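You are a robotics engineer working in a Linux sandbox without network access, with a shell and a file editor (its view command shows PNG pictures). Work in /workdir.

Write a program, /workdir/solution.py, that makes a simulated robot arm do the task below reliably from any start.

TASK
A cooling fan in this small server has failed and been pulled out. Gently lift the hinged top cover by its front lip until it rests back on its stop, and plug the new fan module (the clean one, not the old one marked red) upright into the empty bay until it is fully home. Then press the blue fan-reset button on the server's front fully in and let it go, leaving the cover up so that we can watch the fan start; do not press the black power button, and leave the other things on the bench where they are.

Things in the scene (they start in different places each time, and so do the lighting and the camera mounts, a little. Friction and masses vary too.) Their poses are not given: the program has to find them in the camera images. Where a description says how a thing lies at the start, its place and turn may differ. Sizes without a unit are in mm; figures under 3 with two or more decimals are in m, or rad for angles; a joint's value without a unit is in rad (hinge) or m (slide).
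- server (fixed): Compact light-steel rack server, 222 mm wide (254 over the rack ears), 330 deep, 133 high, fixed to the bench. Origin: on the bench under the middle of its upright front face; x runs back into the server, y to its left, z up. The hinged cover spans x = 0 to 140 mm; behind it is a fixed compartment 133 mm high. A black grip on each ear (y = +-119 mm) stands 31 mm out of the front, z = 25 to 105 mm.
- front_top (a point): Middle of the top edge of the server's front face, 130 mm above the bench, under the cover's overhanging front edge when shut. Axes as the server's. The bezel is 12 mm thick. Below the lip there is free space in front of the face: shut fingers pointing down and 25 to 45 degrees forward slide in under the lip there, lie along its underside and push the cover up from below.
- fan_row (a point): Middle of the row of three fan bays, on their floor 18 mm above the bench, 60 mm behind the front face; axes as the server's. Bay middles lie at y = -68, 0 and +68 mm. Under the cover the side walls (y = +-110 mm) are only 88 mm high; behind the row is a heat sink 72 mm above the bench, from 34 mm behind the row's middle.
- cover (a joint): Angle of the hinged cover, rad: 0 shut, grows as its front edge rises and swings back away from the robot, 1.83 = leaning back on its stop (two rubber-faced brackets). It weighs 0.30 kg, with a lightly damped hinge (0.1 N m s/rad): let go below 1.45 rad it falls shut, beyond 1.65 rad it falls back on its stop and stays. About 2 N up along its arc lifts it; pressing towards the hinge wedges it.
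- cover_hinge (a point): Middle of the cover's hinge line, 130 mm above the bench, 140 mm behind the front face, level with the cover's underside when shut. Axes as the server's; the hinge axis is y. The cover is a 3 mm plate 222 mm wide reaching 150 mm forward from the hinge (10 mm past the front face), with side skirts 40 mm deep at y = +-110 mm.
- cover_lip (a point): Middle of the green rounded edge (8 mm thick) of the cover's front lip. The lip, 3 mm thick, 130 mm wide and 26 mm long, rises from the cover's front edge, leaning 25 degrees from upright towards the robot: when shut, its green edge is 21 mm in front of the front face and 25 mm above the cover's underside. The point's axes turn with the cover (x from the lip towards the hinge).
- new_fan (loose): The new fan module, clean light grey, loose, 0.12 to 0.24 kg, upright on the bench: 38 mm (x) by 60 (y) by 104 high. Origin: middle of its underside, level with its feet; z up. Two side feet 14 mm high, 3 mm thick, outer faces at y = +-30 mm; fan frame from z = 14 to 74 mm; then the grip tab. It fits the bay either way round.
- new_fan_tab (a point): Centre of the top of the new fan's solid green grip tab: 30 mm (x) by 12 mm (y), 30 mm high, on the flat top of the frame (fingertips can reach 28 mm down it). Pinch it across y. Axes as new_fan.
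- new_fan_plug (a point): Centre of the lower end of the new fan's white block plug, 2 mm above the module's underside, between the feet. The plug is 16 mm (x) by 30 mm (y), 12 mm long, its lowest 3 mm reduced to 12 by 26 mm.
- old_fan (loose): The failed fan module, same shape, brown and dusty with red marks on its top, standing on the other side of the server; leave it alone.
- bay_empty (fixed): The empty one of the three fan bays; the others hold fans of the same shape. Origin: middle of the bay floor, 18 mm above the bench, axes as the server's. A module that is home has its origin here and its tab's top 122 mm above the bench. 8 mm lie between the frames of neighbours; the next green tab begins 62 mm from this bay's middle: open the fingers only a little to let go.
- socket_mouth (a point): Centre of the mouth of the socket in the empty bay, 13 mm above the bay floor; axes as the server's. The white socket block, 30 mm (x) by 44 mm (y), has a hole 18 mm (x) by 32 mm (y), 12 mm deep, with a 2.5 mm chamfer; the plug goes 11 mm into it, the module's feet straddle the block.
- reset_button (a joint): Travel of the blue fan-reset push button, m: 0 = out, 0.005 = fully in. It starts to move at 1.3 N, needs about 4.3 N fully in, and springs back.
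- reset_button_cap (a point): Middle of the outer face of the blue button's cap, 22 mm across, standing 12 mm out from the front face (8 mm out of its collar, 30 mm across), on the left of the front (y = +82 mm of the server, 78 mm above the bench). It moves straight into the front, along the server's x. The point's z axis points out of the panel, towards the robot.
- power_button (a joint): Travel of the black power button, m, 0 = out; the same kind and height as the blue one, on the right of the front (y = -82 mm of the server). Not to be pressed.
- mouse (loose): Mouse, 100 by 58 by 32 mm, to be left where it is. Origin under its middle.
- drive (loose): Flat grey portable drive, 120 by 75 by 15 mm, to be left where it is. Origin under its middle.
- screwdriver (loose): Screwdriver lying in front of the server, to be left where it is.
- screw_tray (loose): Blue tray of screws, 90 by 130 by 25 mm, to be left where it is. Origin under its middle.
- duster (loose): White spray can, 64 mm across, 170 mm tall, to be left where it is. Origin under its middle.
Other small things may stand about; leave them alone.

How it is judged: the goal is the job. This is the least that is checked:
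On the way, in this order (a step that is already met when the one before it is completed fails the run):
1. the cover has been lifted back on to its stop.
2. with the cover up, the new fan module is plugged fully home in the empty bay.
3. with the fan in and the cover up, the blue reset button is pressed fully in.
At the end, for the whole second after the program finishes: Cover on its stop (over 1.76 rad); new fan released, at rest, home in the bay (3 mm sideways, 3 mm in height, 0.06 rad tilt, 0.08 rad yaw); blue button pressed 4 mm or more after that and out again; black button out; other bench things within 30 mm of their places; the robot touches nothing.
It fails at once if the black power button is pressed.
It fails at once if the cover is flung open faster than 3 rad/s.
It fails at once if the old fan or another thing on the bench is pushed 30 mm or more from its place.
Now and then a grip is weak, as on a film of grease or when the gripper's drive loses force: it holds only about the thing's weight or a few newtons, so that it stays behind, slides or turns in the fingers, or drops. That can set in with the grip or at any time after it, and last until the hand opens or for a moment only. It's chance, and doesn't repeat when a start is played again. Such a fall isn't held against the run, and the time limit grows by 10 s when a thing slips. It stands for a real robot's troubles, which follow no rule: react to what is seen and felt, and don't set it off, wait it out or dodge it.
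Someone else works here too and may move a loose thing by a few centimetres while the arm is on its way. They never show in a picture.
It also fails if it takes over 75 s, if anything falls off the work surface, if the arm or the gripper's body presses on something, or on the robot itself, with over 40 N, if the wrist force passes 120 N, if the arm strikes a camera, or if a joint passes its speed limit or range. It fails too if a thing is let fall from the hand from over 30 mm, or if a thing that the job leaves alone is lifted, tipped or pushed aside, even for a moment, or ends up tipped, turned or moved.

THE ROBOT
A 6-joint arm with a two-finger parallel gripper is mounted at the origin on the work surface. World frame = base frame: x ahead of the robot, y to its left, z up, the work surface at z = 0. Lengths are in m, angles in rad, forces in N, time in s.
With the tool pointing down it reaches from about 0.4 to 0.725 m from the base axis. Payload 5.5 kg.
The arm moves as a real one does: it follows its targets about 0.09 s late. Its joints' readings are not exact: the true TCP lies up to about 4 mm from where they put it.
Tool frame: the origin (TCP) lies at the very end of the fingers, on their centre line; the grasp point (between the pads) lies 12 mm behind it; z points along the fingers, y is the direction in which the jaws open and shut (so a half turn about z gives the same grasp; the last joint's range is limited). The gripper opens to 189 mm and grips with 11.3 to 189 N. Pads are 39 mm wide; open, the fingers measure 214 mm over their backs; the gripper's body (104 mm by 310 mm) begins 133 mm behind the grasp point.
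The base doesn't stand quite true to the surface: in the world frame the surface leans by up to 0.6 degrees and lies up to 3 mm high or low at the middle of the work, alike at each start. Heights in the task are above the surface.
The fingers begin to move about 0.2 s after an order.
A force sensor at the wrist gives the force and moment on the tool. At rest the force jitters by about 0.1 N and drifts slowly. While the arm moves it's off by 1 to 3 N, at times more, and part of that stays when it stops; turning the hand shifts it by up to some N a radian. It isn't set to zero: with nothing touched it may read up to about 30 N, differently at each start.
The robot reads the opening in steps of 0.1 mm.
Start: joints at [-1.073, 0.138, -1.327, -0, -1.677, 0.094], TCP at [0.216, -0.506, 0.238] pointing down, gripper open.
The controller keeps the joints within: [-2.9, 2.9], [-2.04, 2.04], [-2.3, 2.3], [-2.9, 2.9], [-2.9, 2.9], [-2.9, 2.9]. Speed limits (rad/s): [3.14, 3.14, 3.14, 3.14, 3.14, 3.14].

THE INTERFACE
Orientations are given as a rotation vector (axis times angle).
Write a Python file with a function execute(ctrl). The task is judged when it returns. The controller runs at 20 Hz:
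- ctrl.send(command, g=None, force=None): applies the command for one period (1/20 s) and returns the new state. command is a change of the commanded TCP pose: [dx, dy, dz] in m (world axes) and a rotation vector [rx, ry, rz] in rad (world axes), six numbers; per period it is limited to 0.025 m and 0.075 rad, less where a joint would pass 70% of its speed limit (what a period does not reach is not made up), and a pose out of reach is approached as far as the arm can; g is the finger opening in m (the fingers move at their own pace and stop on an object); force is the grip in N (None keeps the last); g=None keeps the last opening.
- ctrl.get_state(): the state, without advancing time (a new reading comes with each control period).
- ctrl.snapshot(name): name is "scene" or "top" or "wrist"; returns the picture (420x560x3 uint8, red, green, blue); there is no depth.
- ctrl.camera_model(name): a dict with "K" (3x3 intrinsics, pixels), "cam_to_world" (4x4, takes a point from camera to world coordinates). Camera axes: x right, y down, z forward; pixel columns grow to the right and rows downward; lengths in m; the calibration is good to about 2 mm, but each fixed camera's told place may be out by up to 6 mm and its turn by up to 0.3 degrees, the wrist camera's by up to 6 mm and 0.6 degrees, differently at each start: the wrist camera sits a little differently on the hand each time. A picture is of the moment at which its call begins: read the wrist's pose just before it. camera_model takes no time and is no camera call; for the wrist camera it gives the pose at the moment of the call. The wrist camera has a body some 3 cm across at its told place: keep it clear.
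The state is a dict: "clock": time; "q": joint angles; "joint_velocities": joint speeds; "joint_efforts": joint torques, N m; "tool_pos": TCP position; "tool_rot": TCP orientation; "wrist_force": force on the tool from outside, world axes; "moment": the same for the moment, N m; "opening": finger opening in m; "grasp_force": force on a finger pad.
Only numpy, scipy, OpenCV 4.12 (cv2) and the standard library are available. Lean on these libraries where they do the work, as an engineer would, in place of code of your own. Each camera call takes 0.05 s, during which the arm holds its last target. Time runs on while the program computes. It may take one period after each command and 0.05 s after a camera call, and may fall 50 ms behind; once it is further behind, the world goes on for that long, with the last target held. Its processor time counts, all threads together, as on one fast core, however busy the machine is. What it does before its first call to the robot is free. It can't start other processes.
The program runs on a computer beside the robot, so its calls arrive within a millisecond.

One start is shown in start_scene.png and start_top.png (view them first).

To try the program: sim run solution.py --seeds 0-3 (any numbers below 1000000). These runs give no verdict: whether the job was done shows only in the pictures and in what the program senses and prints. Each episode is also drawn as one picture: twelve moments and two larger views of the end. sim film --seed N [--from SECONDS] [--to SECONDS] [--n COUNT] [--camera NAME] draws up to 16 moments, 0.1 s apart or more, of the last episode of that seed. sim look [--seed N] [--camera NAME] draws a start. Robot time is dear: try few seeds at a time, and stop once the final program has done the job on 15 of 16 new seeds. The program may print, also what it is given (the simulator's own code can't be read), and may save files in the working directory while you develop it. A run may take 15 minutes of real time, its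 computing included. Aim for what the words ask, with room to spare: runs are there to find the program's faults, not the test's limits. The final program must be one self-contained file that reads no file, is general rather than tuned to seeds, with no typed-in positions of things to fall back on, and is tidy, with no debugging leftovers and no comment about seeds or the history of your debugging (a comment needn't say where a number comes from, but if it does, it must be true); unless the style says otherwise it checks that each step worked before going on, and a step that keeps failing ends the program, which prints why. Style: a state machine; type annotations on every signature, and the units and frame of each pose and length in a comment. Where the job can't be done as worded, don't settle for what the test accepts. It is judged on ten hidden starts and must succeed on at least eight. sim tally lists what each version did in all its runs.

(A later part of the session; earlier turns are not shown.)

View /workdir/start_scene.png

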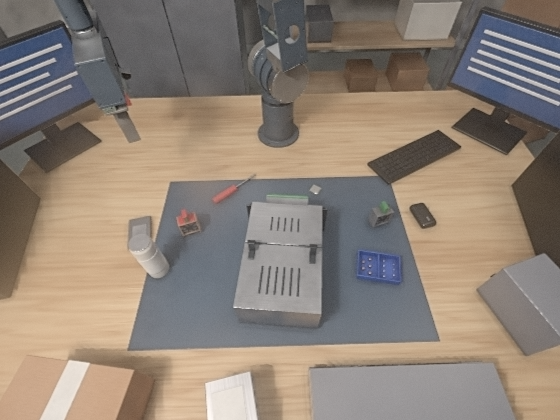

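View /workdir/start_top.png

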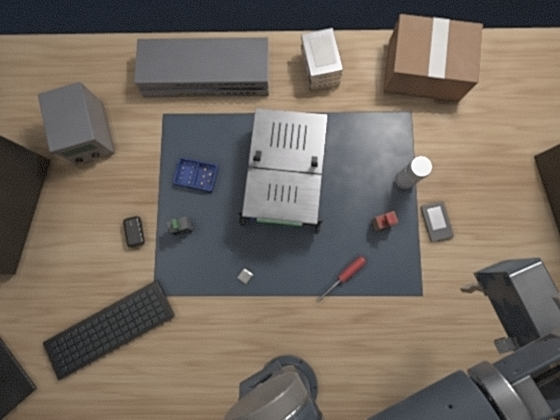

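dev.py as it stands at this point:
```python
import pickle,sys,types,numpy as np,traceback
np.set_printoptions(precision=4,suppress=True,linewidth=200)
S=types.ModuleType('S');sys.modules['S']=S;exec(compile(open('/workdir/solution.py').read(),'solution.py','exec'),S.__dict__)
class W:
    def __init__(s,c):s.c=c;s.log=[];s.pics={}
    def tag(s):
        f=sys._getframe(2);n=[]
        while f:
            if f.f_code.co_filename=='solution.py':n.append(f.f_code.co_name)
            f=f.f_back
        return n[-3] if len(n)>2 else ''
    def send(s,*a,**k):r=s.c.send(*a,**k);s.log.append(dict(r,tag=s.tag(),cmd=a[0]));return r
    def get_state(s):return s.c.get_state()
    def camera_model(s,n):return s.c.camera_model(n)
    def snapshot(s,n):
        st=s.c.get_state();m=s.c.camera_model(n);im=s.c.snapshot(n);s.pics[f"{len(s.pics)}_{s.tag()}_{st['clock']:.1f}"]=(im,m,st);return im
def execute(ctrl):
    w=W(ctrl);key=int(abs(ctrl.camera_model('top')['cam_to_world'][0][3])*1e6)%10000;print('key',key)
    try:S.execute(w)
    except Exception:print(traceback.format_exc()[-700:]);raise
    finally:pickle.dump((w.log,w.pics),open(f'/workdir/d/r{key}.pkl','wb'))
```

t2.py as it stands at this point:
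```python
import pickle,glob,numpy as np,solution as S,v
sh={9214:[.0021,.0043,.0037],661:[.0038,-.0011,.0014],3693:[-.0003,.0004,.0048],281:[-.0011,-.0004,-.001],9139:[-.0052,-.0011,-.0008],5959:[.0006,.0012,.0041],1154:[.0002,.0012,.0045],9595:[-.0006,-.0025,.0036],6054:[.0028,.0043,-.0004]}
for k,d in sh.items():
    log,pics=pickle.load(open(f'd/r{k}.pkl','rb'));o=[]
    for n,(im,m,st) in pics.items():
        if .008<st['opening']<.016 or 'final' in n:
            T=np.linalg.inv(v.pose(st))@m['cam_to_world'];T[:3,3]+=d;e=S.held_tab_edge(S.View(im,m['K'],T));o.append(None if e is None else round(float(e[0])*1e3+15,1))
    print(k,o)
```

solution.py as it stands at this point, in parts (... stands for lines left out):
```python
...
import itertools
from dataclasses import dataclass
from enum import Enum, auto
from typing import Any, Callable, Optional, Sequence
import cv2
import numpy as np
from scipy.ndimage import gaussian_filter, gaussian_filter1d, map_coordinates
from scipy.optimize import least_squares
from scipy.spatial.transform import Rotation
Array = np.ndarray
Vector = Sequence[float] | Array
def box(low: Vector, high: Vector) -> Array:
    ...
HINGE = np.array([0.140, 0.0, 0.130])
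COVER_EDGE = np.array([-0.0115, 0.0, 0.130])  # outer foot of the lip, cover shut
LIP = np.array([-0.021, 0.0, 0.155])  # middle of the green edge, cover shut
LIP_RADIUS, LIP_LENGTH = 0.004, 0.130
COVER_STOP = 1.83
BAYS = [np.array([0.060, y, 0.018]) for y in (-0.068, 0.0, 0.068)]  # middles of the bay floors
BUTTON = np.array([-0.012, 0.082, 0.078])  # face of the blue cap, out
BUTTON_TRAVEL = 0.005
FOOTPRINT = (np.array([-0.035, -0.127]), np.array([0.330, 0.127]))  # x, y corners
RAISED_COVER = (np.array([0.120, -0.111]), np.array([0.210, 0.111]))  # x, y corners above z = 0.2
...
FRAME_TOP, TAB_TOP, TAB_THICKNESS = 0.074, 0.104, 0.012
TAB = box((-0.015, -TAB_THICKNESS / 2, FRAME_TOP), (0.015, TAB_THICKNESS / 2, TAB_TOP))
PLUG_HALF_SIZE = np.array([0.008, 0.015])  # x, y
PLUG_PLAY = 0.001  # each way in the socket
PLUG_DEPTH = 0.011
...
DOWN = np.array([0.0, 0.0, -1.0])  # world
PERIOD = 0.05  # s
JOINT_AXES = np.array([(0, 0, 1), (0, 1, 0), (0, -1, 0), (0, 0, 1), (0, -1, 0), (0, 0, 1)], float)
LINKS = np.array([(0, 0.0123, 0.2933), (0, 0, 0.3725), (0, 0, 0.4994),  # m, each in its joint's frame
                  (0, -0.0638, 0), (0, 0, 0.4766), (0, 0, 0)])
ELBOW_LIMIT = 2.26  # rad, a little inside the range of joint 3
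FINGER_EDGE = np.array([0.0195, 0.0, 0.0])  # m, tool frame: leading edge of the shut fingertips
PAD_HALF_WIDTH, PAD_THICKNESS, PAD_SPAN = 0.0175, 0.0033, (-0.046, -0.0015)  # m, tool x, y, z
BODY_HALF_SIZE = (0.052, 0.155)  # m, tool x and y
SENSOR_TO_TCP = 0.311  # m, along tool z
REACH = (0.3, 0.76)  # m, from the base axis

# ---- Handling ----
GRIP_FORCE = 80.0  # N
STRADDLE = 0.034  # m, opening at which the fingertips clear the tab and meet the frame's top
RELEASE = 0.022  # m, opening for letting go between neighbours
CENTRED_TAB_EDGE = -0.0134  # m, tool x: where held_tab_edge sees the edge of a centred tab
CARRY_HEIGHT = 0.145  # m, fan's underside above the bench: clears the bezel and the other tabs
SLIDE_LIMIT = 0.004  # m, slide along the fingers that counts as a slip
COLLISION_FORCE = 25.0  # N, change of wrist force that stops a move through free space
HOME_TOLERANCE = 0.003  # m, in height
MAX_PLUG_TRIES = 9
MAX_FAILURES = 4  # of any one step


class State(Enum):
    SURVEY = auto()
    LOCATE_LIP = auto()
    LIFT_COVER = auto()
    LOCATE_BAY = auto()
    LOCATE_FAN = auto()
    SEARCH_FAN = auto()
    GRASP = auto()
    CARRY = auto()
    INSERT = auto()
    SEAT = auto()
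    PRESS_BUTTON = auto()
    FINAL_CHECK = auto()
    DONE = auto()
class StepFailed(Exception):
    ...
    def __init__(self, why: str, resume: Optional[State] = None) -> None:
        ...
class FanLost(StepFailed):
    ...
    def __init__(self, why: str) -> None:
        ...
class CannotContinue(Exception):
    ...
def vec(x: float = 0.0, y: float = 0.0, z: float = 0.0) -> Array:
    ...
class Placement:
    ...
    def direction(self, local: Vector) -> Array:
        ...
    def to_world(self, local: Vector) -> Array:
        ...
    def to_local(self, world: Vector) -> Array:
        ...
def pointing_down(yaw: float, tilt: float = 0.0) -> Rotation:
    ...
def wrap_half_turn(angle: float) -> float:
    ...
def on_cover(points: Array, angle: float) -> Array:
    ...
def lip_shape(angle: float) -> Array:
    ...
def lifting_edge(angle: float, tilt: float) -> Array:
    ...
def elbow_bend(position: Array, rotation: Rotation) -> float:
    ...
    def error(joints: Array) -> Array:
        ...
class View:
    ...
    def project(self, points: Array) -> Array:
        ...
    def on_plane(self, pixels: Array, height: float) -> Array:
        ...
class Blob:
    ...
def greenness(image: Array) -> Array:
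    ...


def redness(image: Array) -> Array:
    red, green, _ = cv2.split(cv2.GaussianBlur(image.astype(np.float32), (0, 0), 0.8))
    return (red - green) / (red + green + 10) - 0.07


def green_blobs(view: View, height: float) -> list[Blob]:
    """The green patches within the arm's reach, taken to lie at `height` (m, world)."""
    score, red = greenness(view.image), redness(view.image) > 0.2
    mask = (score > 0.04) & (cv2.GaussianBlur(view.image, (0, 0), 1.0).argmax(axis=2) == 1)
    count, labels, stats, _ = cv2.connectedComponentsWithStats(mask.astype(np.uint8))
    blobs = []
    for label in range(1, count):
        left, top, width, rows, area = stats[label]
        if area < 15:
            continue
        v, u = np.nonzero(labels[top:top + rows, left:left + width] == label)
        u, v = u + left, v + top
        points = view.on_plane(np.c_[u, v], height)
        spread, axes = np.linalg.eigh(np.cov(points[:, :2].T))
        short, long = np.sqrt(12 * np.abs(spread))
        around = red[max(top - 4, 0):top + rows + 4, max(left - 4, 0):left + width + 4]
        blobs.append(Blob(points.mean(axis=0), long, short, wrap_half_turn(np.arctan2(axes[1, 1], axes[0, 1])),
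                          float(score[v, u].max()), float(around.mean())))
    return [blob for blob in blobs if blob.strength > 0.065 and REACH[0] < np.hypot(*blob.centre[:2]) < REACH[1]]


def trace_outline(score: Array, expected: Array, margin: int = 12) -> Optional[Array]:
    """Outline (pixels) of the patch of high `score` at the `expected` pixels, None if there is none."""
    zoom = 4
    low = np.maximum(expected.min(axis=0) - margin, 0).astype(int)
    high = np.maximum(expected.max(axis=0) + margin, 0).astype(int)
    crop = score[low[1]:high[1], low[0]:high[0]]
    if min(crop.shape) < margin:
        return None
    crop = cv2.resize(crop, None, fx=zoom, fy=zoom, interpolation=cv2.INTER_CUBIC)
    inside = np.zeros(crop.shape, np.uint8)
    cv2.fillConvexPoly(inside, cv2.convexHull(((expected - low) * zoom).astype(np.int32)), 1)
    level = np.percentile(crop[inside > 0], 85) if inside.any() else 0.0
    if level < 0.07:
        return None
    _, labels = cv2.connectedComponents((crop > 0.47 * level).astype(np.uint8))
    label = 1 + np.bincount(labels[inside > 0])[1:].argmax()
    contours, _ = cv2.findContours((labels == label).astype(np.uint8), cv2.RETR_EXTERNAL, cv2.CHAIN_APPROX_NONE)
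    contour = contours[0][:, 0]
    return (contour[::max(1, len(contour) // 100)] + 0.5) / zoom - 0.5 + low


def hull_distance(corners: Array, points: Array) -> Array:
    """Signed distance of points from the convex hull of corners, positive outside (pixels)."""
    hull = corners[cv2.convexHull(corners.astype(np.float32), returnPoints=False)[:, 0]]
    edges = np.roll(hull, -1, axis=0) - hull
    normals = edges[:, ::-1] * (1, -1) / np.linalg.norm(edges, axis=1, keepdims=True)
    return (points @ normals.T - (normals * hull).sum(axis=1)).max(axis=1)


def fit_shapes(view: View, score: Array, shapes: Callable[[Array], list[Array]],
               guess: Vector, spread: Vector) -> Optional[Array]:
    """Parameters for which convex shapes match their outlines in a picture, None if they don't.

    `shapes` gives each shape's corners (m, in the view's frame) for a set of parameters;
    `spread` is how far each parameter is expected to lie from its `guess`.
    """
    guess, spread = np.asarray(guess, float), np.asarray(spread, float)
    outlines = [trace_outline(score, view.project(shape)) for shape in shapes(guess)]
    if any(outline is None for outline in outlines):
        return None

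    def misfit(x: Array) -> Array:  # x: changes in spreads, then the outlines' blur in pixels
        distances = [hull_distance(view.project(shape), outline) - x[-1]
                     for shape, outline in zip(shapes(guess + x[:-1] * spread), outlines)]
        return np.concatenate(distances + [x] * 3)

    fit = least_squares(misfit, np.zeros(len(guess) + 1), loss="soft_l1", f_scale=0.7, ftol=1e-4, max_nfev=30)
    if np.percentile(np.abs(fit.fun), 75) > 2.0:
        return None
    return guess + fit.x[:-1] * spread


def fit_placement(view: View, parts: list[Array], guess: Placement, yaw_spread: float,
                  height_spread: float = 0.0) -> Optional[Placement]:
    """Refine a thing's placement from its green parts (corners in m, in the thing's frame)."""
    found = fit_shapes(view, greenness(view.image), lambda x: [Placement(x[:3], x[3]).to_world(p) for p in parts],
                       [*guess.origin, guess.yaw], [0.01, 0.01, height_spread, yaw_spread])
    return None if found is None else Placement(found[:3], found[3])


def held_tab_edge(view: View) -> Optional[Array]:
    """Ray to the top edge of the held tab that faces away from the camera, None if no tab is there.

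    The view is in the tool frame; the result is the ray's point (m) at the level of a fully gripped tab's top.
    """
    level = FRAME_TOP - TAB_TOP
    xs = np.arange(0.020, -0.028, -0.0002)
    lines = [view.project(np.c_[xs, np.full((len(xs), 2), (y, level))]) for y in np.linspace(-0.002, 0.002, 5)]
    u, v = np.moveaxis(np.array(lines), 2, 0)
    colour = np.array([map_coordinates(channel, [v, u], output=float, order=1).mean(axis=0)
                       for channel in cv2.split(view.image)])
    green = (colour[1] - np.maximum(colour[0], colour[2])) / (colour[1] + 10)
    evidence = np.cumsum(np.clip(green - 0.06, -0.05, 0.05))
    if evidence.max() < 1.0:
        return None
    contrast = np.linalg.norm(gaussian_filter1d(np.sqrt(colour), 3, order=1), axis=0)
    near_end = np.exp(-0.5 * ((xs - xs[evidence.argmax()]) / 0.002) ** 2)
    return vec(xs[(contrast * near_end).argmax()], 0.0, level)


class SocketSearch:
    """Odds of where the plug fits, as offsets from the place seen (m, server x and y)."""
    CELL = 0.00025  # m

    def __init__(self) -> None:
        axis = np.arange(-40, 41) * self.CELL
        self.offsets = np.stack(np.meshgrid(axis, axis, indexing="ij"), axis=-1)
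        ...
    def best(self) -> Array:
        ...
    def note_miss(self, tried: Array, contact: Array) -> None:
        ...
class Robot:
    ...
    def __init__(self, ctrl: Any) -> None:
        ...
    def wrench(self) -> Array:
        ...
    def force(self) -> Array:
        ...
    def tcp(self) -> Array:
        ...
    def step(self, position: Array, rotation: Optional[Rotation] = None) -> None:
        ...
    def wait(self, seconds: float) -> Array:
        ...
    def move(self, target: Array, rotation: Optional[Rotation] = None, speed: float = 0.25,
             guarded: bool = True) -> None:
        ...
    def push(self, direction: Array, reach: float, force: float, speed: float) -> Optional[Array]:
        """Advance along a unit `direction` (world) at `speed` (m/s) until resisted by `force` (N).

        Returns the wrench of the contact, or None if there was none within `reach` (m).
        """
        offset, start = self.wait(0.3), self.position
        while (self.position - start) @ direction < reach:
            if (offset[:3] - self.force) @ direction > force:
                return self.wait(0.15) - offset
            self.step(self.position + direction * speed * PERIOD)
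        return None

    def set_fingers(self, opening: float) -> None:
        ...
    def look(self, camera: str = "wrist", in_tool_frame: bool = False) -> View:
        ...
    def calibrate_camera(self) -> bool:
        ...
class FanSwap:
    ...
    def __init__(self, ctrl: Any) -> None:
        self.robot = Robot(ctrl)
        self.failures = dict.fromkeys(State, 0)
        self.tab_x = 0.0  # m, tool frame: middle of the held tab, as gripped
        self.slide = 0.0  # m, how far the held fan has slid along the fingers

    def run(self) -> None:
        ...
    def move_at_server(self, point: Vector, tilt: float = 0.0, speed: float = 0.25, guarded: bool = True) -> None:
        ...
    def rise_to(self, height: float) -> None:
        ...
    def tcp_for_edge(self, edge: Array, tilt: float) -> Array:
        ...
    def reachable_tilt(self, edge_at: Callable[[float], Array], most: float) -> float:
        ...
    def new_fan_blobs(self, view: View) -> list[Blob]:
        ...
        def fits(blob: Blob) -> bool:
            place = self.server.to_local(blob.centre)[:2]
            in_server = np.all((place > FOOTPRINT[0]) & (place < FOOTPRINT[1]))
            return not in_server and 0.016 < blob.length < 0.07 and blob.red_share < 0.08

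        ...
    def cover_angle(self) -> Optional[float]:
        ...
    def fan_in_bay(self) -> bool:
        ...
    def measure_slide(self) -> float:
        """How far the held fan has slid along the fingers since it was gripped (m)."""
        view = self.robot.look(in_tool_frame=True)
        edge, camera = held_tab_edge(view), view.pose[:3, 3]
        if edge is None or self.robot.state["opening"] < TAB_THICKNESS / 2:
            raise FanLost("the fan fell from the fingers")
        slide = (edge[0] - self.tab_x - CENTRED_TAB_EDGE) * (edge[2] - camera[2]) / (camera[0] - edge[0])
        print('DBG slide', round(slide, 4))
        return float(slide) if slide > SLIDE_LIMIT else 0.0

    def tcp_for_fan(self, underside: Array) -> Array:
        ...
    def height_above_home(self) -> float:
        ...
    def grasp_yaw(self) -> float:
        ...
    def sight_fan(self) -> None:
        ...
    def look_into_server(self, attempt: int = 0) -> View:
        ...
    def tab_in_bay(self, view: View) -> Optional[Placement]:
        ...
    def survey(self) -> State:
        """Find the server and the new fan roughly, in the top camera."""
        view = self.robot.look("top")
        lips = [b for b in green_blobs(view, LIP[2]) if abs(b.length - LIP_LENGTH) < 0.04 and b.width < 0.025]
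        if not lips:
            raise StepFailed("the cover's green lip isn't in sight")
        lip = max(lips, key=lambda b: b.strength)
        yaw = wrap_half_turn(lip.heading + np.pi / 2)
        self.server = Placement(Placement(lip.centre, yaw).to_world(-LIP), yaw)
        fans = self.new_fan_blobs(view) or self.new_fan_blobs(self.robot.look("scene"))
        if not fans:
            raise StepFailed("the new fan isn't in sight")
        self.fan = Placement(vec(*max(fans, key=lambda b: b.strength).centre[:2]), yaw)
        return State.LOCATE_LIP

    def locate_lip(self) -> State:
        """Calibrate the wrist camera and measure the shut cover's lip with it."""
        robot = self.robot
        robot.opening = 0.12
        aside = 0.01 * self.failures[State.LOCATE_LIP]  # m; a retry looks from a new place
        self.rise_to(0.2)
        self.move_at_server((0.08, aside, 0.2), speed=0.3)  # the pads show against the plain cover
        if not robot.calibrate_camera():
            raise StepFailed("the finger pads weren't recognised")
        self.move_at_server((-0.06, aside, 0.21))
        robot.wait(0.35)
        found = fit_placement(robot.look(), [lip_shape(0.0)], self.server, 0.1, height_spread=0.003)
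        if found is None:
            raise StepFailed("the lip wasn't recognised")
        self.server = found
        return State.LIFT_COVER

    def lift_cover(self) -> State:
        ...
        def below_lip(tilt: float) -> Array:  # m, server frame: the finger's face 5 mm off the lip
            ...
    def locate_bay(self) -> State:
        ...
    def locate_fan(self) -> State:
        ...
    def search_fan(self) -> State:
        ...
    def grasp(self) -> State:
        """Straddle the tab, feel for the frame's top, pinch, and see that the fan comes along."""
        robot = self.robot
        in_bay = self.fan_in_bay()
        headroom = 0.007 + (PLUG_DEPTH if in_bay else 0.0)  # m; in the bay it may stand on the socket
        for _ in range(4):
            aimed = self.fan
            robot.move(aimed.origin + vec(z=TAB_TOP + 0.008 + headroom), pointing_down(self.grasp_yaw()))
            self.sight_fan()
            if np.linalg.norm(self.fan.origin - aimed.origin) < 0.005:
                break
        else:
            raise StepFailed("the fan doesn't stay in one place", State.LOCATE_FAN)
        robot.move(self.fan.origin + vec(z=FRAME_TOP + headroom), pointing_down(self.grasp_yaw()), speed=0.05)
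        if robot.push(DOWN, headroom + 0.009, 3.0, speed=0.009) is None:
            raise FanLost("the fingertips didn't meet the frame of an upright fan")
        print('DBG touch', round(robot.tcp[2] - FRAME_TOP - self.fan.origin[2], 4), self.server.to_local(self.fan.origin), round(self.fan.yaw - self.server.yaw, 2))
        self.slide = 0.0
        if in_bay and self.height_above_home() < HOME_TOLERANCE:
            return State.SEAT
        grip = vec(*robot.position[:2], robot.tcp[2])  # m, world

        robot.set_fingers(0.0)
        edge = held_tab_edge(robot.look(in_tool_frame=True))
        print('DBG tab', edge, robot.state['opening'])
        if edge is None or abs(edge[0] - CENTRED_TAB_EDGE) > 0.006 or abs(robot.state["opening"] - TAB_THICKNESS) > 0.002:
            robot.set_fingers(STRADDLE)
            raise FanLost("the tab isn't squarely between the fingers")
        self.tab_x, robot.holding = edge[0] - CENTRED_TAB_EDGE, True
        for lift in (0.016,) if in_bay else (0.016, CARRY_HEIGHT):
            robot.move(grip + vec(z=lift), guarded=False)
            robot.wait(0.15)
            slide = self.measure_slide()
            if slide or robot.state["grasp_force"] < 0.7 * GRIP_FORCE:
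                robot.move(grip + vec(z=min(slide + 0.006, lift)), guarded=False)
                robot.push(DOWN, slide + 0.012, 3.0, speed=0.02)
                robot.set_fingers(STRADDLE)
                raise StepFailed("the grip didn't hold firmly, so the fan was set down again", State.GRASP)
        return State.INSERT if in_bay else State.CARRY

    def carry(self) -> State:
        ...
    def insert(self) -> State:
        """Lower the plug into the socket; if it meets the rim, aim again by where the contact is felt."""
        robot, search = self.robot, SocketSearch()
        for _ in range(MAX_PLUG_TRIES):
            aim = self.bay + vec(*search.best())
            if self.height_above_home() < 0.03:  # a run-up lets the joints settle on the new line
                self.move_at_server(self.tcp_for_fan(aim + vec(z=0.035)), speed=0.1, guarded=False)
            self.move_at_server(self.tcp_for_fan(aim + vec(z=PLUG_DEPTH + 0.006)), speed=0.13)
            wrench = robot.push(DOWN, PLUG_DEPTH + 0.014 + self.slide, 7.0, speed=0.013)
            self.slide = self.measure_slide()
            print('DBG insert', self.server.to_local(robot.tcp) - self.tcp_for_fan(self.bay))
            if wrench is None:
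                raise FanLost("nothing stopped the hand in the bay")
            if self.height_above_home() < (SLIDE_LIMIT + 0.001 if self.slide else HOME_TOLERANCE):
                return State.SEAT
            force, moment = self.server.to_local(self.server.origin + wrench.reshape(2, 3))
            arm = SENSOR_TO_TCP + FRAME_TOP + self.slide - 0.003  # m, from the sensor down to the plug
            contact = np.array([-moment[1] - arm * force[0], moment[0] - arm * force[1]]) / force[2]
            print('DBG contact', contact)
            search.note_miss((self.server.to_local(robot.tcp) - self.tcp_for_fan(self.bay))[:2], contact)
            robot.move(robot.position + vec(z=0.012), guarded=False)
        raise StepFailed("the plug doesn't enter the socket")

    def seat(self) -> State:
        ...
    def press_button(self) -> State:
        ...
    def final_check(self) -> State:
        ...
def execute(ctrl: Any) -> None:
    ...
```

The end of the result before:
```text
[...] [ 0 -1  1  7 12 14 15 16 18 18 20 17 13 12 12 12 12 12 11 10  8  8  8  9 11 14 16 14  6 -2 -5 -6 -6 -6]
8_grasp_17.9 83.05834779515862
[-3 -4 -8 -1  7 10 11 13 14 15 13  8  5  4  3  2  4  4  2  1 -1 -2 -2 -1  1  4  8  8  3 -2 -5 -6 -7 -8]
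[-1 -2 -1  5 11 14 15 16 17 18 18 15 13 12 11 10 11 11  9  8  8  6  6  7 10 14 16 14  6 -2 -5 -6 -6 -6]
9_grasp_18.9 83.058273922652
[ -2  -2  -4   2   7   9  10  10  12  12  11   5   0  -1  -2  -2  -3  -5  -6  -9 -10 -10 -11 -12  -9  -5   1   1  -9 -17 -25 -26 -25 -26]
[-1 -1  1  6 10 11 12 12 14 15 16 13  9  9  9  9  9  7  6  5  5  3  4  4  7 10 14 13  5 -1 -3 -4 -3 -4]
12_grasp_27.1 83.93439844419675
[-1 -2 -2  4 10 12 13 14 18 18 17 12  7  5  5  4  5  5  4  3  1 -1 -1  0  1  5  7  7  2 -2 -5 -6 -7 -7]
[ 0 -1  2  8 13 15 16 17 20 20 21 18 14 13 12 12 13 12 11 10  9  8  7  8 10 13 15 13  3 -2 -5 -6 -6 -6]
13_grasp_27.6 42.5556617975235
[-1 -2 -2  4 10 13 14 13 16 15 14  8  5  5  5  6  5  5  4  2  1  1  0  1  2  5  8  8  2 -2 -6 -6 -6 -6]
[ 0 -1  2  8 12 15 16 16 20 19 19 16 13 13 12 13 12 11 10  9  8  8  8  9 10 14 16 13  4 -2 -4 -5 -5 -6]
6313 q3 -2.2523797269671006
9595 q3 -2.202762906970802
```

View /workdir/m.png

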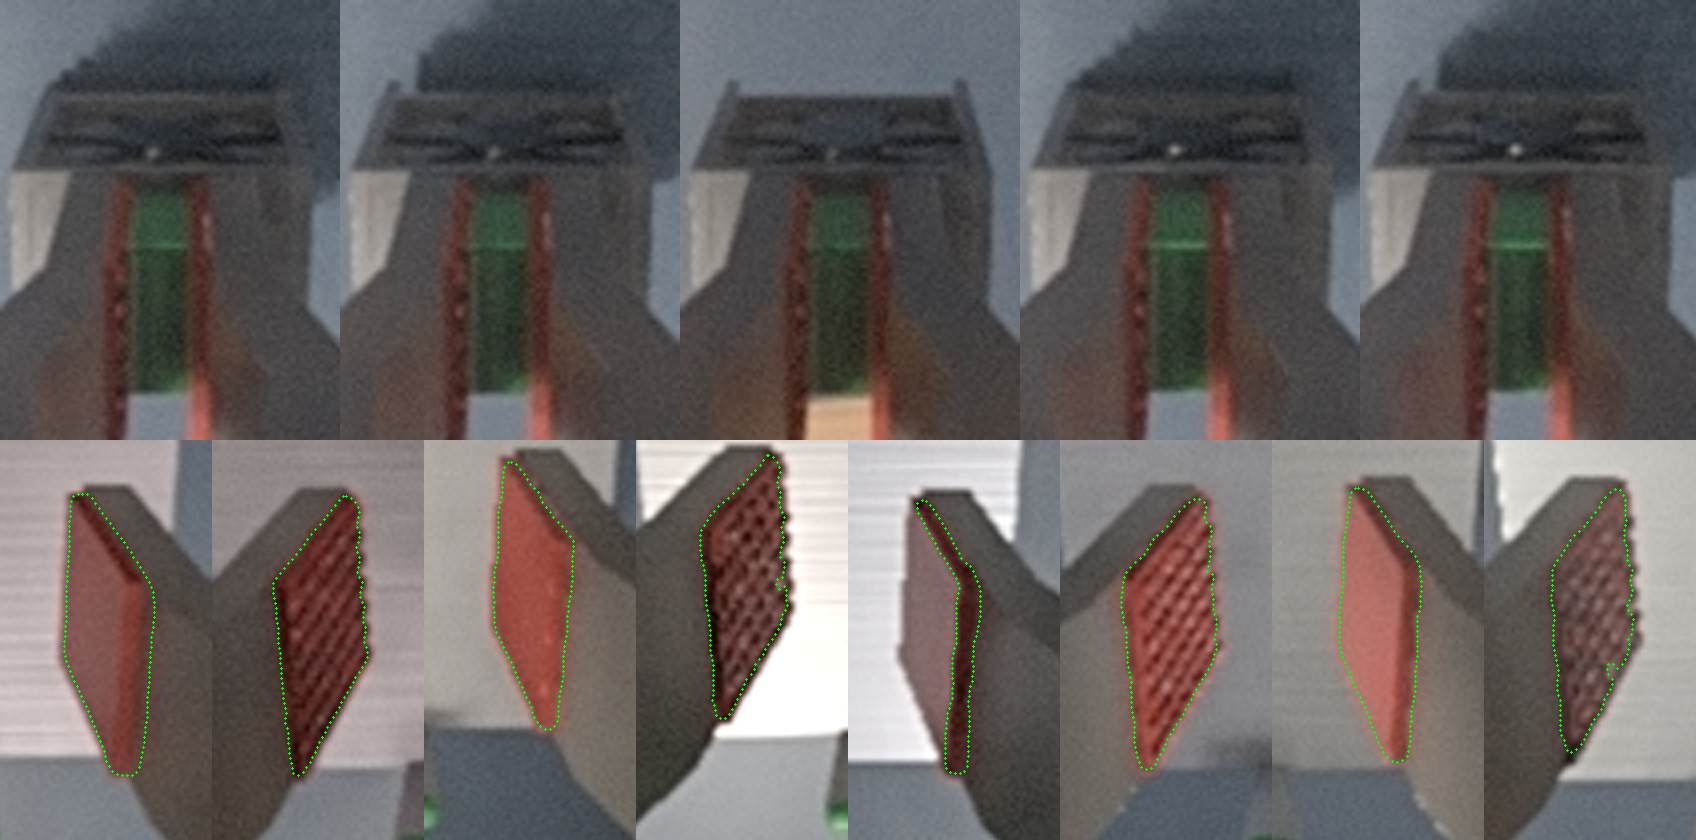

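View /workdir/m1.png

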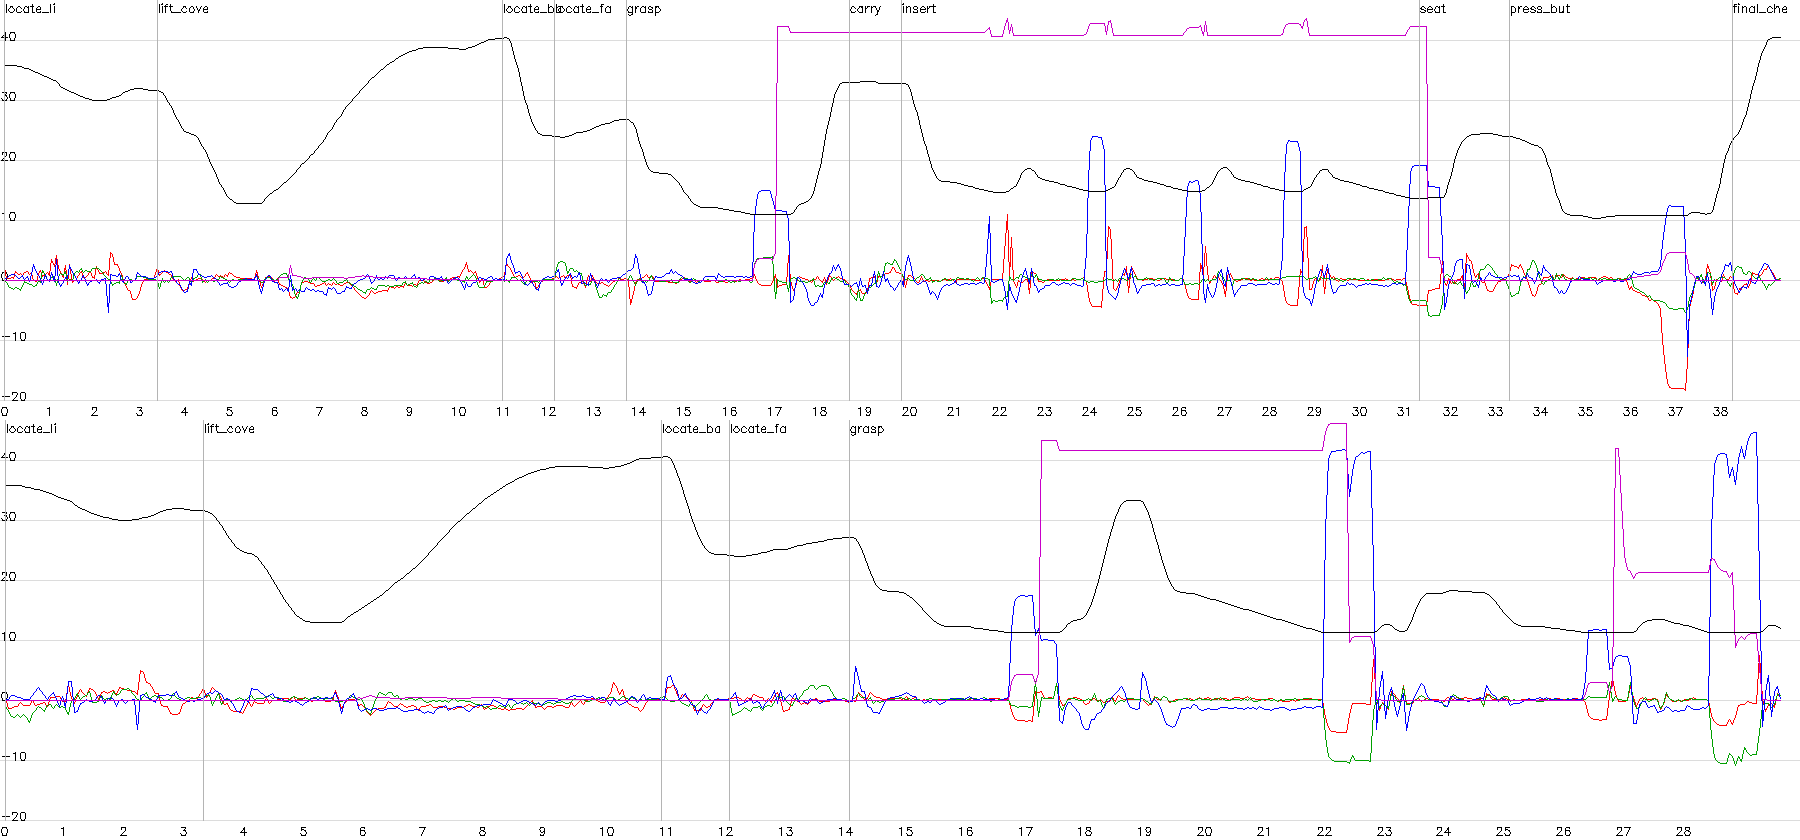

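```bash
cd /workdir; cp solution.py s_old.py; python3 - <<'E'
exec(open('ed.py').read())
between("def fit_shapes","def fit_placement",'''def snap_to_edges(image: Array, corners: Array) -> Array:
    """Points (pixels) on the sharpest edges found close to the convex hull of `corners`."""
    hull = cv2.convexHull(corners.astype(np.float32))[:, 0].astype(float)
    steps = np.linspace(-3, 3, 31)
    starts, normals = [], []
    for a, b in zip(hull, np.roll(hull, -1, axis=0)):
        length = np.linalg.norm(b - a)
        count = int(length / 1.5 + 0.7)
        starts += list(np.linspace(a, b, count + 2)[1:-1])
        normals += [(b - a)[::-1] * (1, -1) / length] * count
    lines = np.array(starts)[:, None] + steps[:, None] * np.array(normals)[:, None]
    contrast = edge_contrast(sample_colours(image, lines), 3.0) * np.exp(-0.5 * (steps / 2.0) ** 2)
    return lines[np.arange(len(lines)), contrast.argmax(axis=1)]


def fit_shapes(view: View, score: Array, shapes: Callable[[Array], list[Array]],
               guess: Vector, spread: Vector) -> Optional[Array]:
    """Parameters for which convex shapes match their patches of high `score`, None if they don't.

    `shapes` gives each shape's corners (m, in the view's frame) for a set of parameters;
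    `spread` is how far each parameter is expected to lie from its `guess`.
    Colour is blurred in the pictures, so the fit to it is finished on the nearest sharp edges.
    """
    guess, spread = np.asarray(guess, float), np.asarray(spread, float)

    def pixels(x: Array) -> list[Array]:  # x: the parameters' changes, in spreads
        return [view.project(shape) for shape in shapes(guess + x * spread)]

    def misfit(x: Array, outlines: list[Array]) -> Array:
        return np.concatenate([hull_distance(*pair) for pair in zip(pixels(x), outlines)] + [x] * 3)

    x = np.zeros(len(guess))
    traced = [trace_outline(score, corners) for corners in pixels(x)]
    if any(outline is None for outline in traced):
        return None
    fit = least_squares(misfit, x, args=(traced,), loss="soft_l1", ftol=1e-3, max_nfev=25)
    if np.median(np.abs(fit.fun)) > 2.5:
        return None
    for _ in range(2):
        snapped = [snap_to_edges(view.image, corners) for corners in pixels(fit.x)]
        fit = least_squares(misfit, fit.x, args=(snapped,), loss="soft_l1", f_scale=0.5, ftol=1e-3, max_nfev=10)
    return guess + fit.x * spread


''')
rep("def green_blobs",'''def sample_colours(image: Array, pixels: Array) -> Array:
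    """Colours (..., 3) at fractional pixels (rows, columns, 2)."""
    return np.stack([map_coordinates(channel, [pixels[..., 1], pixels[..., 0]], output=float, order=1, mode="nearest")
                     for channel in cv2.split(image)], axis=-1)


def edge_contrast(colours: Array, smoothing: float) -> Array:
    """Rate of change along lines of colours (..., samples, 3), smoothed over so many samples."""
    return np.linalg.norm(gaussian_filter1d(colours, smoothing, axis=-2, order=1, mode="nearest"), axis=-1)


def green_blobs''')
between("def held_tab_edge","class SocketSearch",'''def held_tab_edge(view: View, expected_x: float) -> Optional[Array]:
    """The held tab's top edge that faces away from the camera, None if no tab is there.

    The view is in the tool frame. The result is the point (m) at which the ray to that edge crosses
    the level of a fully gripped tab's top; `expected_x` (m) is where it was last.
    """
    level = FRAME_TOP - TAB_TOP
    xs = np.arange(0.020, -0.028, -0.0002)
    lines = [view.project(np.c_[xs, np.full((len(xs), 2), (y, level))]) for y in np.linspace(-0.002, 0.002, 5)]
    colours = sample_colours(view.image, np.array(lines)).mean(axis=0)
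    red, green, blue = colours.T
    evidence = np.cumsum(np.clip((green - (red + blue) / 2) / (green + 10) - 0.045, -0.05, 0.05))
    if evidence.max() < 1.0:
        return None
    near_green_end, near_expected = (np.exp(-0.5 * ((xs - x) / 0.002) ** 2) for x in (xs[evidence.argmax()], expected_x))
    weight = np.maximum(near_green_end, 0.4 * near_expected)
    return vec(xs[(edge_contrast(colours, 3.0) * weight).argmax()], 0.0, level)


''')
rep("held_tab_edge(view), view","held_tab_edge(view, CENTRED_TAB_EDGE + self.tab_x), view")
rep("held_tab_edge(robot.look(in_tool_frame=True))","held_tab_edge(robot.look(in_tool_frame=True), CENTRED_TAB_EDGE)")
between("        while (self.position - start) @ direction < reach:","        return None\n\n    def set_f",'''        while (self.position - start) @ direction < reach:
            if (offset[:3] - self.force) @ direction > force:
                contact = self.wait(0.2) - offset
                if -contact[:3] @ direction > force:
                    return contact
            self.step(self.position + direction * speed * PERIOD)
''')
rep("""        for _ in range(4):
            aimed""","""        self.rise_to(self.server.to_local(self.fan.origin)[2] + TAB_TOP + headroom)
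        for _ in range(4):
            aimed""")
rep("slide + 0.012, 3.0, speed=0.02)","slide + 0.012, 3.0, speed=0.012)")
save()
E
cat > t5.py <<'E'
import pickle,glob,time,cv2,numpy as np,solution as S,s_old as O,v
np.set_printoptions(precision=1,suppress=True,linewidth=220)
fs=['p1_0.09','p2_0.10','r9214','p2_-0.06','r661','r3693','r281','r9139','r5959','r1154','r9595','r6054','r6313','r9991']
for f in fs:
    log,pics=pickle.load(open(f'd/{f}.pkl','rb'));res={S:[],O:[]}
    for n,(im,m,st) in pics.items():
        if m['K'][0,0]>350 or 'scene' in n or st['opening']<.09:continue
        T=np.linalg.inv(v.pose(st))@m['cam_to_world'];h=st['opening']/2;pad=S.box((-.0175,h,-.046),(.0175,h+.0033,-.0015))
        for M in res:
            t=time.process_time();x=M.fit_shapes(M.View(im,m['K'],T),M.redness(im),lambda x:[pad-x,pad*(1,-1,1)-x],np.zeros(3),[.006]*3);t=time.process_time()-t
            res[M].append(None if x is None else x*1e3)
    print(f,'new',*res[S]);print(f,'old',*res[O],round(t,3))
E
python3 t5.py
```

```text
p1_0.09 new [1.9 4.4 3. ] [2.5 4.5 2.8] [2.7 4.3 2.2] [2.7 4.4 1.9] [2.8 4.4 1.8] [2.8 4.2 1.8] [2.4 4.2 2.5] [2.3 4.2 3. ]
p1_0.09 old [1.8 3.7 4.6] [2.1 4.4 3.7] [1.6 4.1 5.3] [2.2 4.3 4.1] [2.2 4.2 4.1] [1.4 3.8 4.8] [1.5 4.2 5.2] [1.6 4.  4.6] 0.012
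p2_0.10 new [1.9 4.4 3. ] [2.7 4.5 3. ] [2.6 4.3 1.8] [2.8 4.3 1.8] [2.6 4.3 1.9] [2.1 4.2 3.2]
p2_0.10 old [1.8 3.7 4.6] [2.1 4.4 3.5] [2.1 4.2 3.1] [2.2 4.2 3. ] [2.1 4.2 3.4] [1.4 4.  5.2] 0.012
r9214 new [2.6 4.3 2.4] [2.5 4.4 2.7]
r9214 old [2.1 4.3 3.7] [2.1 4.3 3.8] 0.01
p2_-0.06 new [ 3.9 -1.   0.8] [ 4.7 -1.1  0.7] [ 4.5 -1.  -0.6] [ 4.9 -1.1 -0.7] [ 4.3 -0.9 -0.4] [ 4.5 -1.  -0.3]
p2_-0.06 old [ 3.3 -0.9  1.5] [ 3.9 -1.1  1.4] [ 3.8 -1.1  1.4] [ 4.  -1.1  1.2] [ 4.  -1.   0.8] [ 3.6 -1.1  1.4] 0.011
r661 new [ 4.7 -1.1  0.1] [ 4.6 -1.1  0.1]
r661 old [ 3.8 -1.1  1.4] [ 3.8 -1.1  1.3] 0.009
r3693 new [-0.5  0.4  4. ] [0.3 0.4 3.4]
r3693 old [-0.5  0.4  5.1] [-0.2  0.3  4.7] 0.01
r281 new [-1.   0.1 -3.2] [-1.3  0.1 -3.1]
r281 old [-1.1 -0.4 -1. ] [-1.1 -0.4 -0.9] 0.009
r9139 new [-4.4 -1.1 -1.4] [-4.4 -1.1 -1.4]
r9139 old [-5.2 -1.1 -0.8] [-5.2 -1.1 -0.8] 0.011
r5959 new [1.  1.2 2.8] [0.8 1.3 2.8]
r5959 old [0.8 1.2 5.5] [0.5 1.2 4.2] 0.008
r1154 new [ 2.9  3.2 -1.8] [1.2 1.6 3.4]
r1154 old [0.9 1.7 4.1] [0.3 1.3 4.3] 0.008
r9595 new [-0.9 -2.6  2.5] [-0.6 -2.4  2.5]
r9595 old [-1.1 -2.6  4.2] [-0.7 -2.5  3.3] 0.01
r6054 new [ 3.3  4.4 -1.3] [ 3.4  4.4 -1.4]
r6054 old [ 2.8  4.3 -0.4] [ 2.8  4.3 -0.4] 0.012
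r6313 new [ 0.3 -1.6  6.1] [ 0.3 -1.4  6.4]
r6313 old [-0.7 -2.1  8.5] [-0.2 -1.7  7.6] 0.009
r9991 new [-5.8  0.6  0.2] [-5.9  0.6  0.7]
r9991 old [-6.4  0.6  2.1] [-6.1  0.5  2. ] 0.008
```

```bash
cd /workdir; python3 - <<'E'
exec(open('ed.py').read())
rep("return (red - green) / (red + green + 10) - 0.07","return (red - green) / (red + green + 150) * 2 - 0.06")
save()
E
python3 t5.py | grep new
cat > t6.py <<'E'
import pickle,glob,time,cv2,numpy as np,solution as S,s_old as O,v
np.set_printoptions(precision=1,suppress=True,linewidth=220)
sh={9214:([.493,.0911,-.0008],.117,0),661:([.5207,-.0553,-.0007],-.0923,0),3693:([.5676,-.0514,-.0006],.026,1),281:([.5385,-.0105,-.0008],-.0843,0),9139:([.5457,.0857,.0002],-.0456,2),5959:([.5602,.0555,-.0005],-.0504,1),1154:([.5492,.0013,-.0011],.0737,0),9595:([.5126,-.0789,0],.075,1),6054:([.5755,-.0326,-.0013],-.0752,0),6313:([.5145,.0286,-.001],-.0156,0),9991:([.5292,-.0282,-.001],-.062,1)}
for k,(o,yaw,b) in sh.items():
    log,pics=pickle.load(open(f'd/r{k}.pkl','rb'));L=list(pics.values());im,m,st=L[1]
    T=np.linalg.inv(v.pose(st))@m['cam_to_world'];h=st['opening']/2;pad=S.box((-.0175,h,-.046),(.0175,h+.0033,-.0015))
    d=S.fit_shapes(S.View(im,m['K'],T),S.redness(im),lambda x:[pad-x,pad*(1,-1,1)-x],np.zeros(3),[.006]*3)
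    def V(p,tool=False):
        im,m,st=p;T=m['cam_to_world'].copy();T[:3,3]+=v.pose(st)[:3,:3]@d;return S.View(im,m['K'],np.linalg.inv(v.pose(st))@T if tool else T)
    P=S.Placement(np.array(o)+[.004,-.004,-o[2]],yaw+.02)
    lp=S.fit_placement(V(L[2]),[S.lip_shape(0)],P,.1,.003)
    B=V([p for n,p in pics.items() if 'bay' in n][0])
    f=S.fit_placement(B,[S.TAB+S.BAYS[i] for i in range(3) if i!=b],lp,.002)
    g=cv2.GaussianBlur(B.image.min(2).astype('f4'),(0,0),.5)/255;sock=S.box((-.015,-.022,.012),(.015,.022,.013))+S.BAYS[b]
    x=S.fit_shapes(B,g-.15,lambda x:[f.to_world(sock+S.vec(*x))],[0,0],[.005,.005])
    E=[S.held_tab_edge(V(p,True),-.0134) for p in L if .008<p[2]['opening']<.016];Ls=[s for s in log if s['tag']=='seat']
    e=np.array([np.nan if e is None else e[0]*1e3 for e in E]);seat=(f.to_local(Ls[0]['tool_pos'])-S.BAYS[b]-[0,0,.074])*1e3 if Ls else np.full(3,np.nan)
    print(k,'lipz %.1f'%(lp.origin[2]*1e3),'tabs-lip',lp.to_local(f.origin)[:2]*1e3,'sock-tabs',x*1e3,'seat',seat,'edge0 %.1f'%(seat[0]+e[0]),e)
E
python3 t6.py
```

```text
p1_0.09 new [2.  4.4 2.9] [2.6 4.5 2.8] [2.7 4.3 2.2] [2.7 4.4 1.9] [2.8 4.4 1.8] [2.8 4.2 1.9] [2.4 4.2 2.5] [2.3 4.2 3. ]
p2_0.10 new [2.  4.4 2.9] [2.8 4.5 3. ] [2.6 4.3 1.9] [2.8 4.3 1.8] [2.6 4.3 1.9] [2.2 4.2 3.2]
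r9214 new [2.6 4.4 2.4] [2.5 4.4 2.7]
p2_-0.06 new [ 3.9 -1.   0.7] [ 4.7 -1.1  0.6] [ 4.4 -1.  -0.6] [ 4.9 -1.1 -0.7] [ 4.3 -0.9 -0.4] [ 4.4 -1.  -0.2]
r661 new [ 4.6 -1.   0.2] [ 4.6 -1.1  0.1]
r3693 new [-0.6  0.4  4. ] [-0.5  0.6  3.7]
r281 new [-1.1  0.1 -3.1] [-1.3  0.1 -3.1]
r9139 new [-4.4 -1.1 -1.5] [-4.4 -1.1 -1.5]
r5959 new [0.2 1.3 2.9] [0.  1.4 3. ]
r1154 new [1.5 1.8 2.7] [1.2 1.6 3.4]
r9595 new [-0.8 -2.5  2.5] [-0.5 -2.4  2.4]
r6054 new [ 3.3  4.4 -1.2] [ 3.4  4.4 -1.4]
r6313 new [ 0.3 -1.6  6. ] [ 0.3 -1.4  6.4]
r9991 new [-5.9  0.6  0.2] [-5.8  0.6  0.7]
9214 lipz -3.1 tabs-lip [-0.7 -1.3] sock-tabs [1.3 0.5] seat [ 0.1 -0.6  2.4] edge0 -12.7 [-12.8 -12.8 -14.  -13.6]
661 lipz -1.2 tabs-lip [-0.5 -0.7] sock-tabs [ 0.1 -0.1] seat [ 0.3 -1.  -0.1] edge0 -14.1 [-14.4 -14.6 -14.4 -14.6]
3693 lipz -0.6 tabs-lip [-0.6 -0. ] sock-tabs [0.4 0.6] seat [ 0.3 -0.7 -0.5] edge0 -13.5 [-13.8 -13.8 -13.6 -14.  -14. ]
281 lipz -0.6 tabs-lip [-0.6 -1.2] sock-tabs [0.2 1.4] seat [-0.1 -0.4 -0.6] edge0 -14.5 [-14.4 -14.4 -14.6 -14.2]
9139 lipz 0.5 tabs-lip [-0.7  0.5] sock-tabs [0.4 0.3] seat [-1.5 -0.7 -0.9] edge0 -14.9 [-13.4 -13.4 -13.4 -13.2]
5959 lipz -0.9 tabs-lip [ 0.3 -1. ] sock-tabs [-0.4  0.4] seat [ 1.  -0.5  0.2] edge0 -13.2 [-14.2 -14.2 -14.2 -15.2 -14.2 -14.6]
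1154 lipz 0.1 tabs-lip [-0.4 -0.4] sock-tabs [0.3 1.2] seat [ 2.2  0.8 -1.3] edge0 -13.8 [-16.  -16.  -15.8 -16.  -16.2]
9595 lipz 0.8 tabs-lip [-0.9 -0.3] sock-tabs [1.3 0.3] seat [nan nan nan] edge0 nan [-13.6 -13.6 -14.  -13.2 -13.2]
6054 lipz 0.2 tabs-lip [-0.9 -0.3] sock-tabs [0.9 1.5] seat [ 0.9 -0.6 -1.5] edge0 -13.9 [-14.8 -15.  -14.8 -15. ]
6313 lipz -0.2 tabs-lip [-0.  -0.8] sock-tabs [-0.2  1.3] seat [ 1.1 -0.2 -0.7] edge0 -13.3 [-14.4 -14.4 -14.2 -14.4 -15.6 -15.4 -15.4 -15.4 -15.4]
9991 lipz -1.4 tabs-lip [-0.6 -0.4] sock-tabs [1.3 0.9] seat [0.9 0.  0.4] edge0 -13.5 [-14.4 -14.6 -15.2 -14.6 -14.8]
```

```bash
cd /workdir; python3 - <<'E'
exec(open('ed.py').read())
rep("CENTRED_TAB_EDGE = -0.0134","CENTRED_TAB_EDGE = -0.0137")
rep("redness(view.image) > 0.2","redness(view.image) > 0.28")
rep("height_spread=0.003","height_spread=0.0007")
rep("HOME_TOLERANCE = 0.003  # m, in height","HOME_TOLERANCE = 0.004  # m, in height: half of what a plug caught on the rim stands proud")
rep("(SLIDE_LIMIT + 0.001 if self.slide else HOME_TOLERANCE)","HOME_TOLERANCE")
rep("""            return not in_server and 0.016""","""            on_old_fans_side = place[1] * self.fan_side < -FOOTPRINT[1][1]
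            return not in_server and not on_old_fans_side and 0.016""")
rep("        self.tab_x = 0.0","        self.fan_side = 0.0  # sign of the new fan's y in the server frame, once seen\n        self.tab_x = 0.0")
rep("""        return State.LOCATE_LIP

""","""        self.fan_side = np.sign(self.server.to_local(self.fan.origin)[1])
        return State.LOCATE_LIP

""")
save()
E
sim run dev.py --seeds 9,15,26,31,35,37,41,42 | grep -v -e "DBG slide" -e drawn | cut -c1-220
```

```text
seed 9: ran (32.9 s)
  peaks (forces smoothed over 0.04 s; joint_speed as a share of its limit): {'wrist_N': 20.5, 'joint_speed': 0.41}; upsets: ['new_fan was moved 22 mm at 13.4 s']
  printed:
    key 9595
    DBG cover 1.829606594705619 0.36 0.0 Placement(origin=array([ 0.5122, -0.0793,  0.0001]), yaw=np.float64(0.07531621240879026)) [-0.0008 -0.0025  0.0025]
    DBG bay [0.26 0.07 0.26] Placement(origin=array([ 0.5113, -0.0794,  0.0001]), yaw=np.float64(0.07558021461378063))
    DBG touch 0.0007 [-0.0608  0.4096  0.    ] -0.13
    DBG tab [-0.0148  0.     -0.03  ] 0.011745
    DBG insert [ 0.0001 -0.0003 -0.0011]
    DBG seat -0.0011 (array([0.0004, 0.0005, 0.    ]), np.float64(0.003))
    DBG button 0.006208281065872504 0.3
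    Done: cover up, new fan home, reset button pressed.
seed 15: ran (34.25 s)
  peaks (forces smoothed over 0.04 s; joint_speed as a share of its limit): {'wrist_N': 22.01, 'joint_speed': 0.4}
  printed:
    key 6650
    DBG cover 1.8331904474026626 0.36 0.0 Placement(origin=array([ 0.5419,  0.0793, -0.    ]), yaw=np.float64(-0.09806392581666129)) [-0.0005  0.0059  0.0052]
    DBG bay [0.26 0.27 0.06] Placement(origin=array([ 0.5411,  0.0786, -0.    ]), yaw=np.float64(-0.09829854962621533))
    DBG touch -0.0015 [-0.0341 -0.3813  0.    ] 0.59
    DBG tab [-0.0152  0.     -0.03  ] 0.011745
    DBG insert [ 0.0004 -0.0005 -0.0003]
    DBG seat -0.0002 (array([ 0.0008, -0.0002,  0.    ]), np.float64(0.011))
    DBG button 0.007117198146264541 0.3
    Done: cover up, new fan home, reset button pressed.
seed 26: ran (10.6 s)
  peaks (forces smoothed over 0.04 s; joint_speed as a share of its limit): {'wrist_N': 4.84, 'joint_speed': 0.31}
  printed:
    key 5773
    3.2 s, LOCATE_LIP: the lip wasn't recognised
    5.2 s, LOCATE_LIP: the lip wasn't recognised
    7.2 s, LOCATE_LIP: the lip wasn't recognised
    Stopped: LOCATE_LIP keeps failing: the lip wasn't recognised
seed 31: ran (31.85 s)
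  peaks (forces smoothed over 0.04 s; joint_speed as a share of its limit): {'wrist_N': 25.17, 'joint_speed': 0.42}; upsets: ['new_fan was moved 18 mm at 1.1 s']
  printed:
    key 975
    DBG cover 1.8272778127483142 0.36 0.0 Placement(origin=array([ 0.5795, -0.0509, -0.0001]), yaw=np.float64(0.0012335775799100605)) [-0.0034 -0.0049  0.0026]
    DBG bay [0.26 0.08 0.27] Placement(origin=array([ 0.5789, -0.0512, -0.0001]), yaw=np.float64(-0.00022997316172855987))
    DBG touch -0.0012 [-0.1125 -0.2104  0.    ] 0.03
    DBG tab [-0.015  0.    -0.03 ] 0.011745
    DBG insert [ 0.0001 -0.0002 -0.001 ]
    DBG seat -0.0009 (array([ 0.0007, -0.0002,  0.    ]), np.float64(0.002))
    DBG button 0.006326752900141443 0.3
    Done: cover up, new fan home, reset button pressed.
seed 35: ran (33.0 s)
  peaks (forces smoothed over 0.04 s; joint_speed as a share of its limit): {'wrist_N': 25.13, 'joint_speed': 0.39}; upsets: ['new_fan was moved 22 mm at 0.7 s']
  printed:
    key 6086
    DBG cover 1.8279333673640776 0.3396271285482953 0.0 Placement(origin=array([ 0.4957,  0.0542, -0.0001]), yaw=np.float64(0.12402160246873686)) [ 0.0035 -0.0008 -0.002 ]
    DBG bay [0.26 0.07 0.26] Placement(origin=array([ 0.4951,  0.0532, -0.0001]), yaw=np.float64(0.1234997501895443))
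    DBG touch -0.0013 [-0.1405 -0.3492  0.    ] 0.04
    DBG tab [-0.0152  0.     -0.03  ] 0.011745
    DBG insert [ 0.0001 -0.0004 -0.0004]
    DBG seat -0.0004 (array([-0.0008,  0.0002,  0.    ]), np.float64(-0.013))
    DBG button 0.006817647915715633 0.2955664379950293
    Done: cover up, new fan home, reset button pressed.
seed 37: ran (31.3 s)
  peaks (forces smoothed over 0.04 s; joint_speed as a share of its limit): {'wrist_N': 28.51, 'joint_speed': 0.39}
  printed:
    key 8318
    DBG cover 1.8309772574242549 0.36 0.0 Placement(origin=array([ 0.5206, -0.0002,  0.0001]), yaw=np.float64(0.050374980409541595)) [ 0.0012  0.0013 -0.0033]
    DBG bay [0.28 0.29 0.05] Placement(origin=array([0.5198, 0.0005, 0.0001]), yaw=np.float64(0.050330574696623775))
    DBG touch 0.0002 [-0.0159  0.2414  0.    ] -0.09
    DBG tab [-0.0138  0.     -0.03  ] 0.011745
    DBG insert [ 0.0002 -0.0004 -0.0006]
    DBG seat -0.0006 (array([0.0002, 0.0001, 0.    ]), np.float64(0.004))
    DBG button 0.004915540941689214 0.3
    Done: cover up, new fan home, reset button pressed.
seed 41: ran (33.65 s)
  peaks (forces smoothed over 0.04 s; joint_speed as a share of its limit): {'wrist_N': 26.2, 'joint_speed': 0.4}; upsets: ['new_fan was moved 15 mm at 0.8 s']
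  printed:
    key 8057
    DBG cover 1.825948704775073 0.36 0.0 Placement(origin=array([ 0.5755,  0.0022, -0.0001]), yaw=np.float64(0.07082398326788329)) [-0.0035 -0.0006  0.0077]
    DBG bay [0.27 0.28 0.06] Placement(origin=array([ 0.5749,  0.0034, -0.0001]), yaw=np.float64(0.07152915128798579))
    DBG touch -0.0018 [-0.098  -0.4076  0.    ] 0.09
    DBG tab [-0.0166  0.     -0.03  ] 0.011745
    DBG insert [ 0.0005 -0.0002 -0.0006]
    DBG seat -0.0005 (array([-0.001 , -0.0004,  0.    ]), np.float64(-0.06))
    DBG button 0.006001815376276938 0.3
    Done: cover up, new fan home, reset button pressed.
seed 42: ran (32.7 s)
  peaks (forces smoothed over 0.04 s; joint_speed as a share of its limit): {'wrist_N': 25.57, 'joint_speed': 0.41}
  printed:
    key 70
    DBG cover 1.8283554027121693 0.36 0.0 Placement(origin=array([0.583 , 0.0297, 0.    ]), yaw=np.float64(0.059582218546037125)) [0.0002 0.0022 0.0013]
    DBG bay [0.28 0.06 0.26] Placement(origin=array([0.5828, 0.0293, 0.    ]), yaw=np.float64(0.0593420381382059))
    DBG touch -0.0012 [-0.2039 -0.2613  0.    ] 0.24
    DBG tab [-0.0152  0.     -0.03  ] 0.011745
    DBG insert [ 0.0001 -0.0003 -0.0009]
    DBG seat -0.0008 (array([0.0004, 0.0004, 0.    ]), np.float64(-0.017))
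    DBG button 0.005379633625730051 0.3
    Done: cover up, new fan home, reset button pressed.
8 run
```

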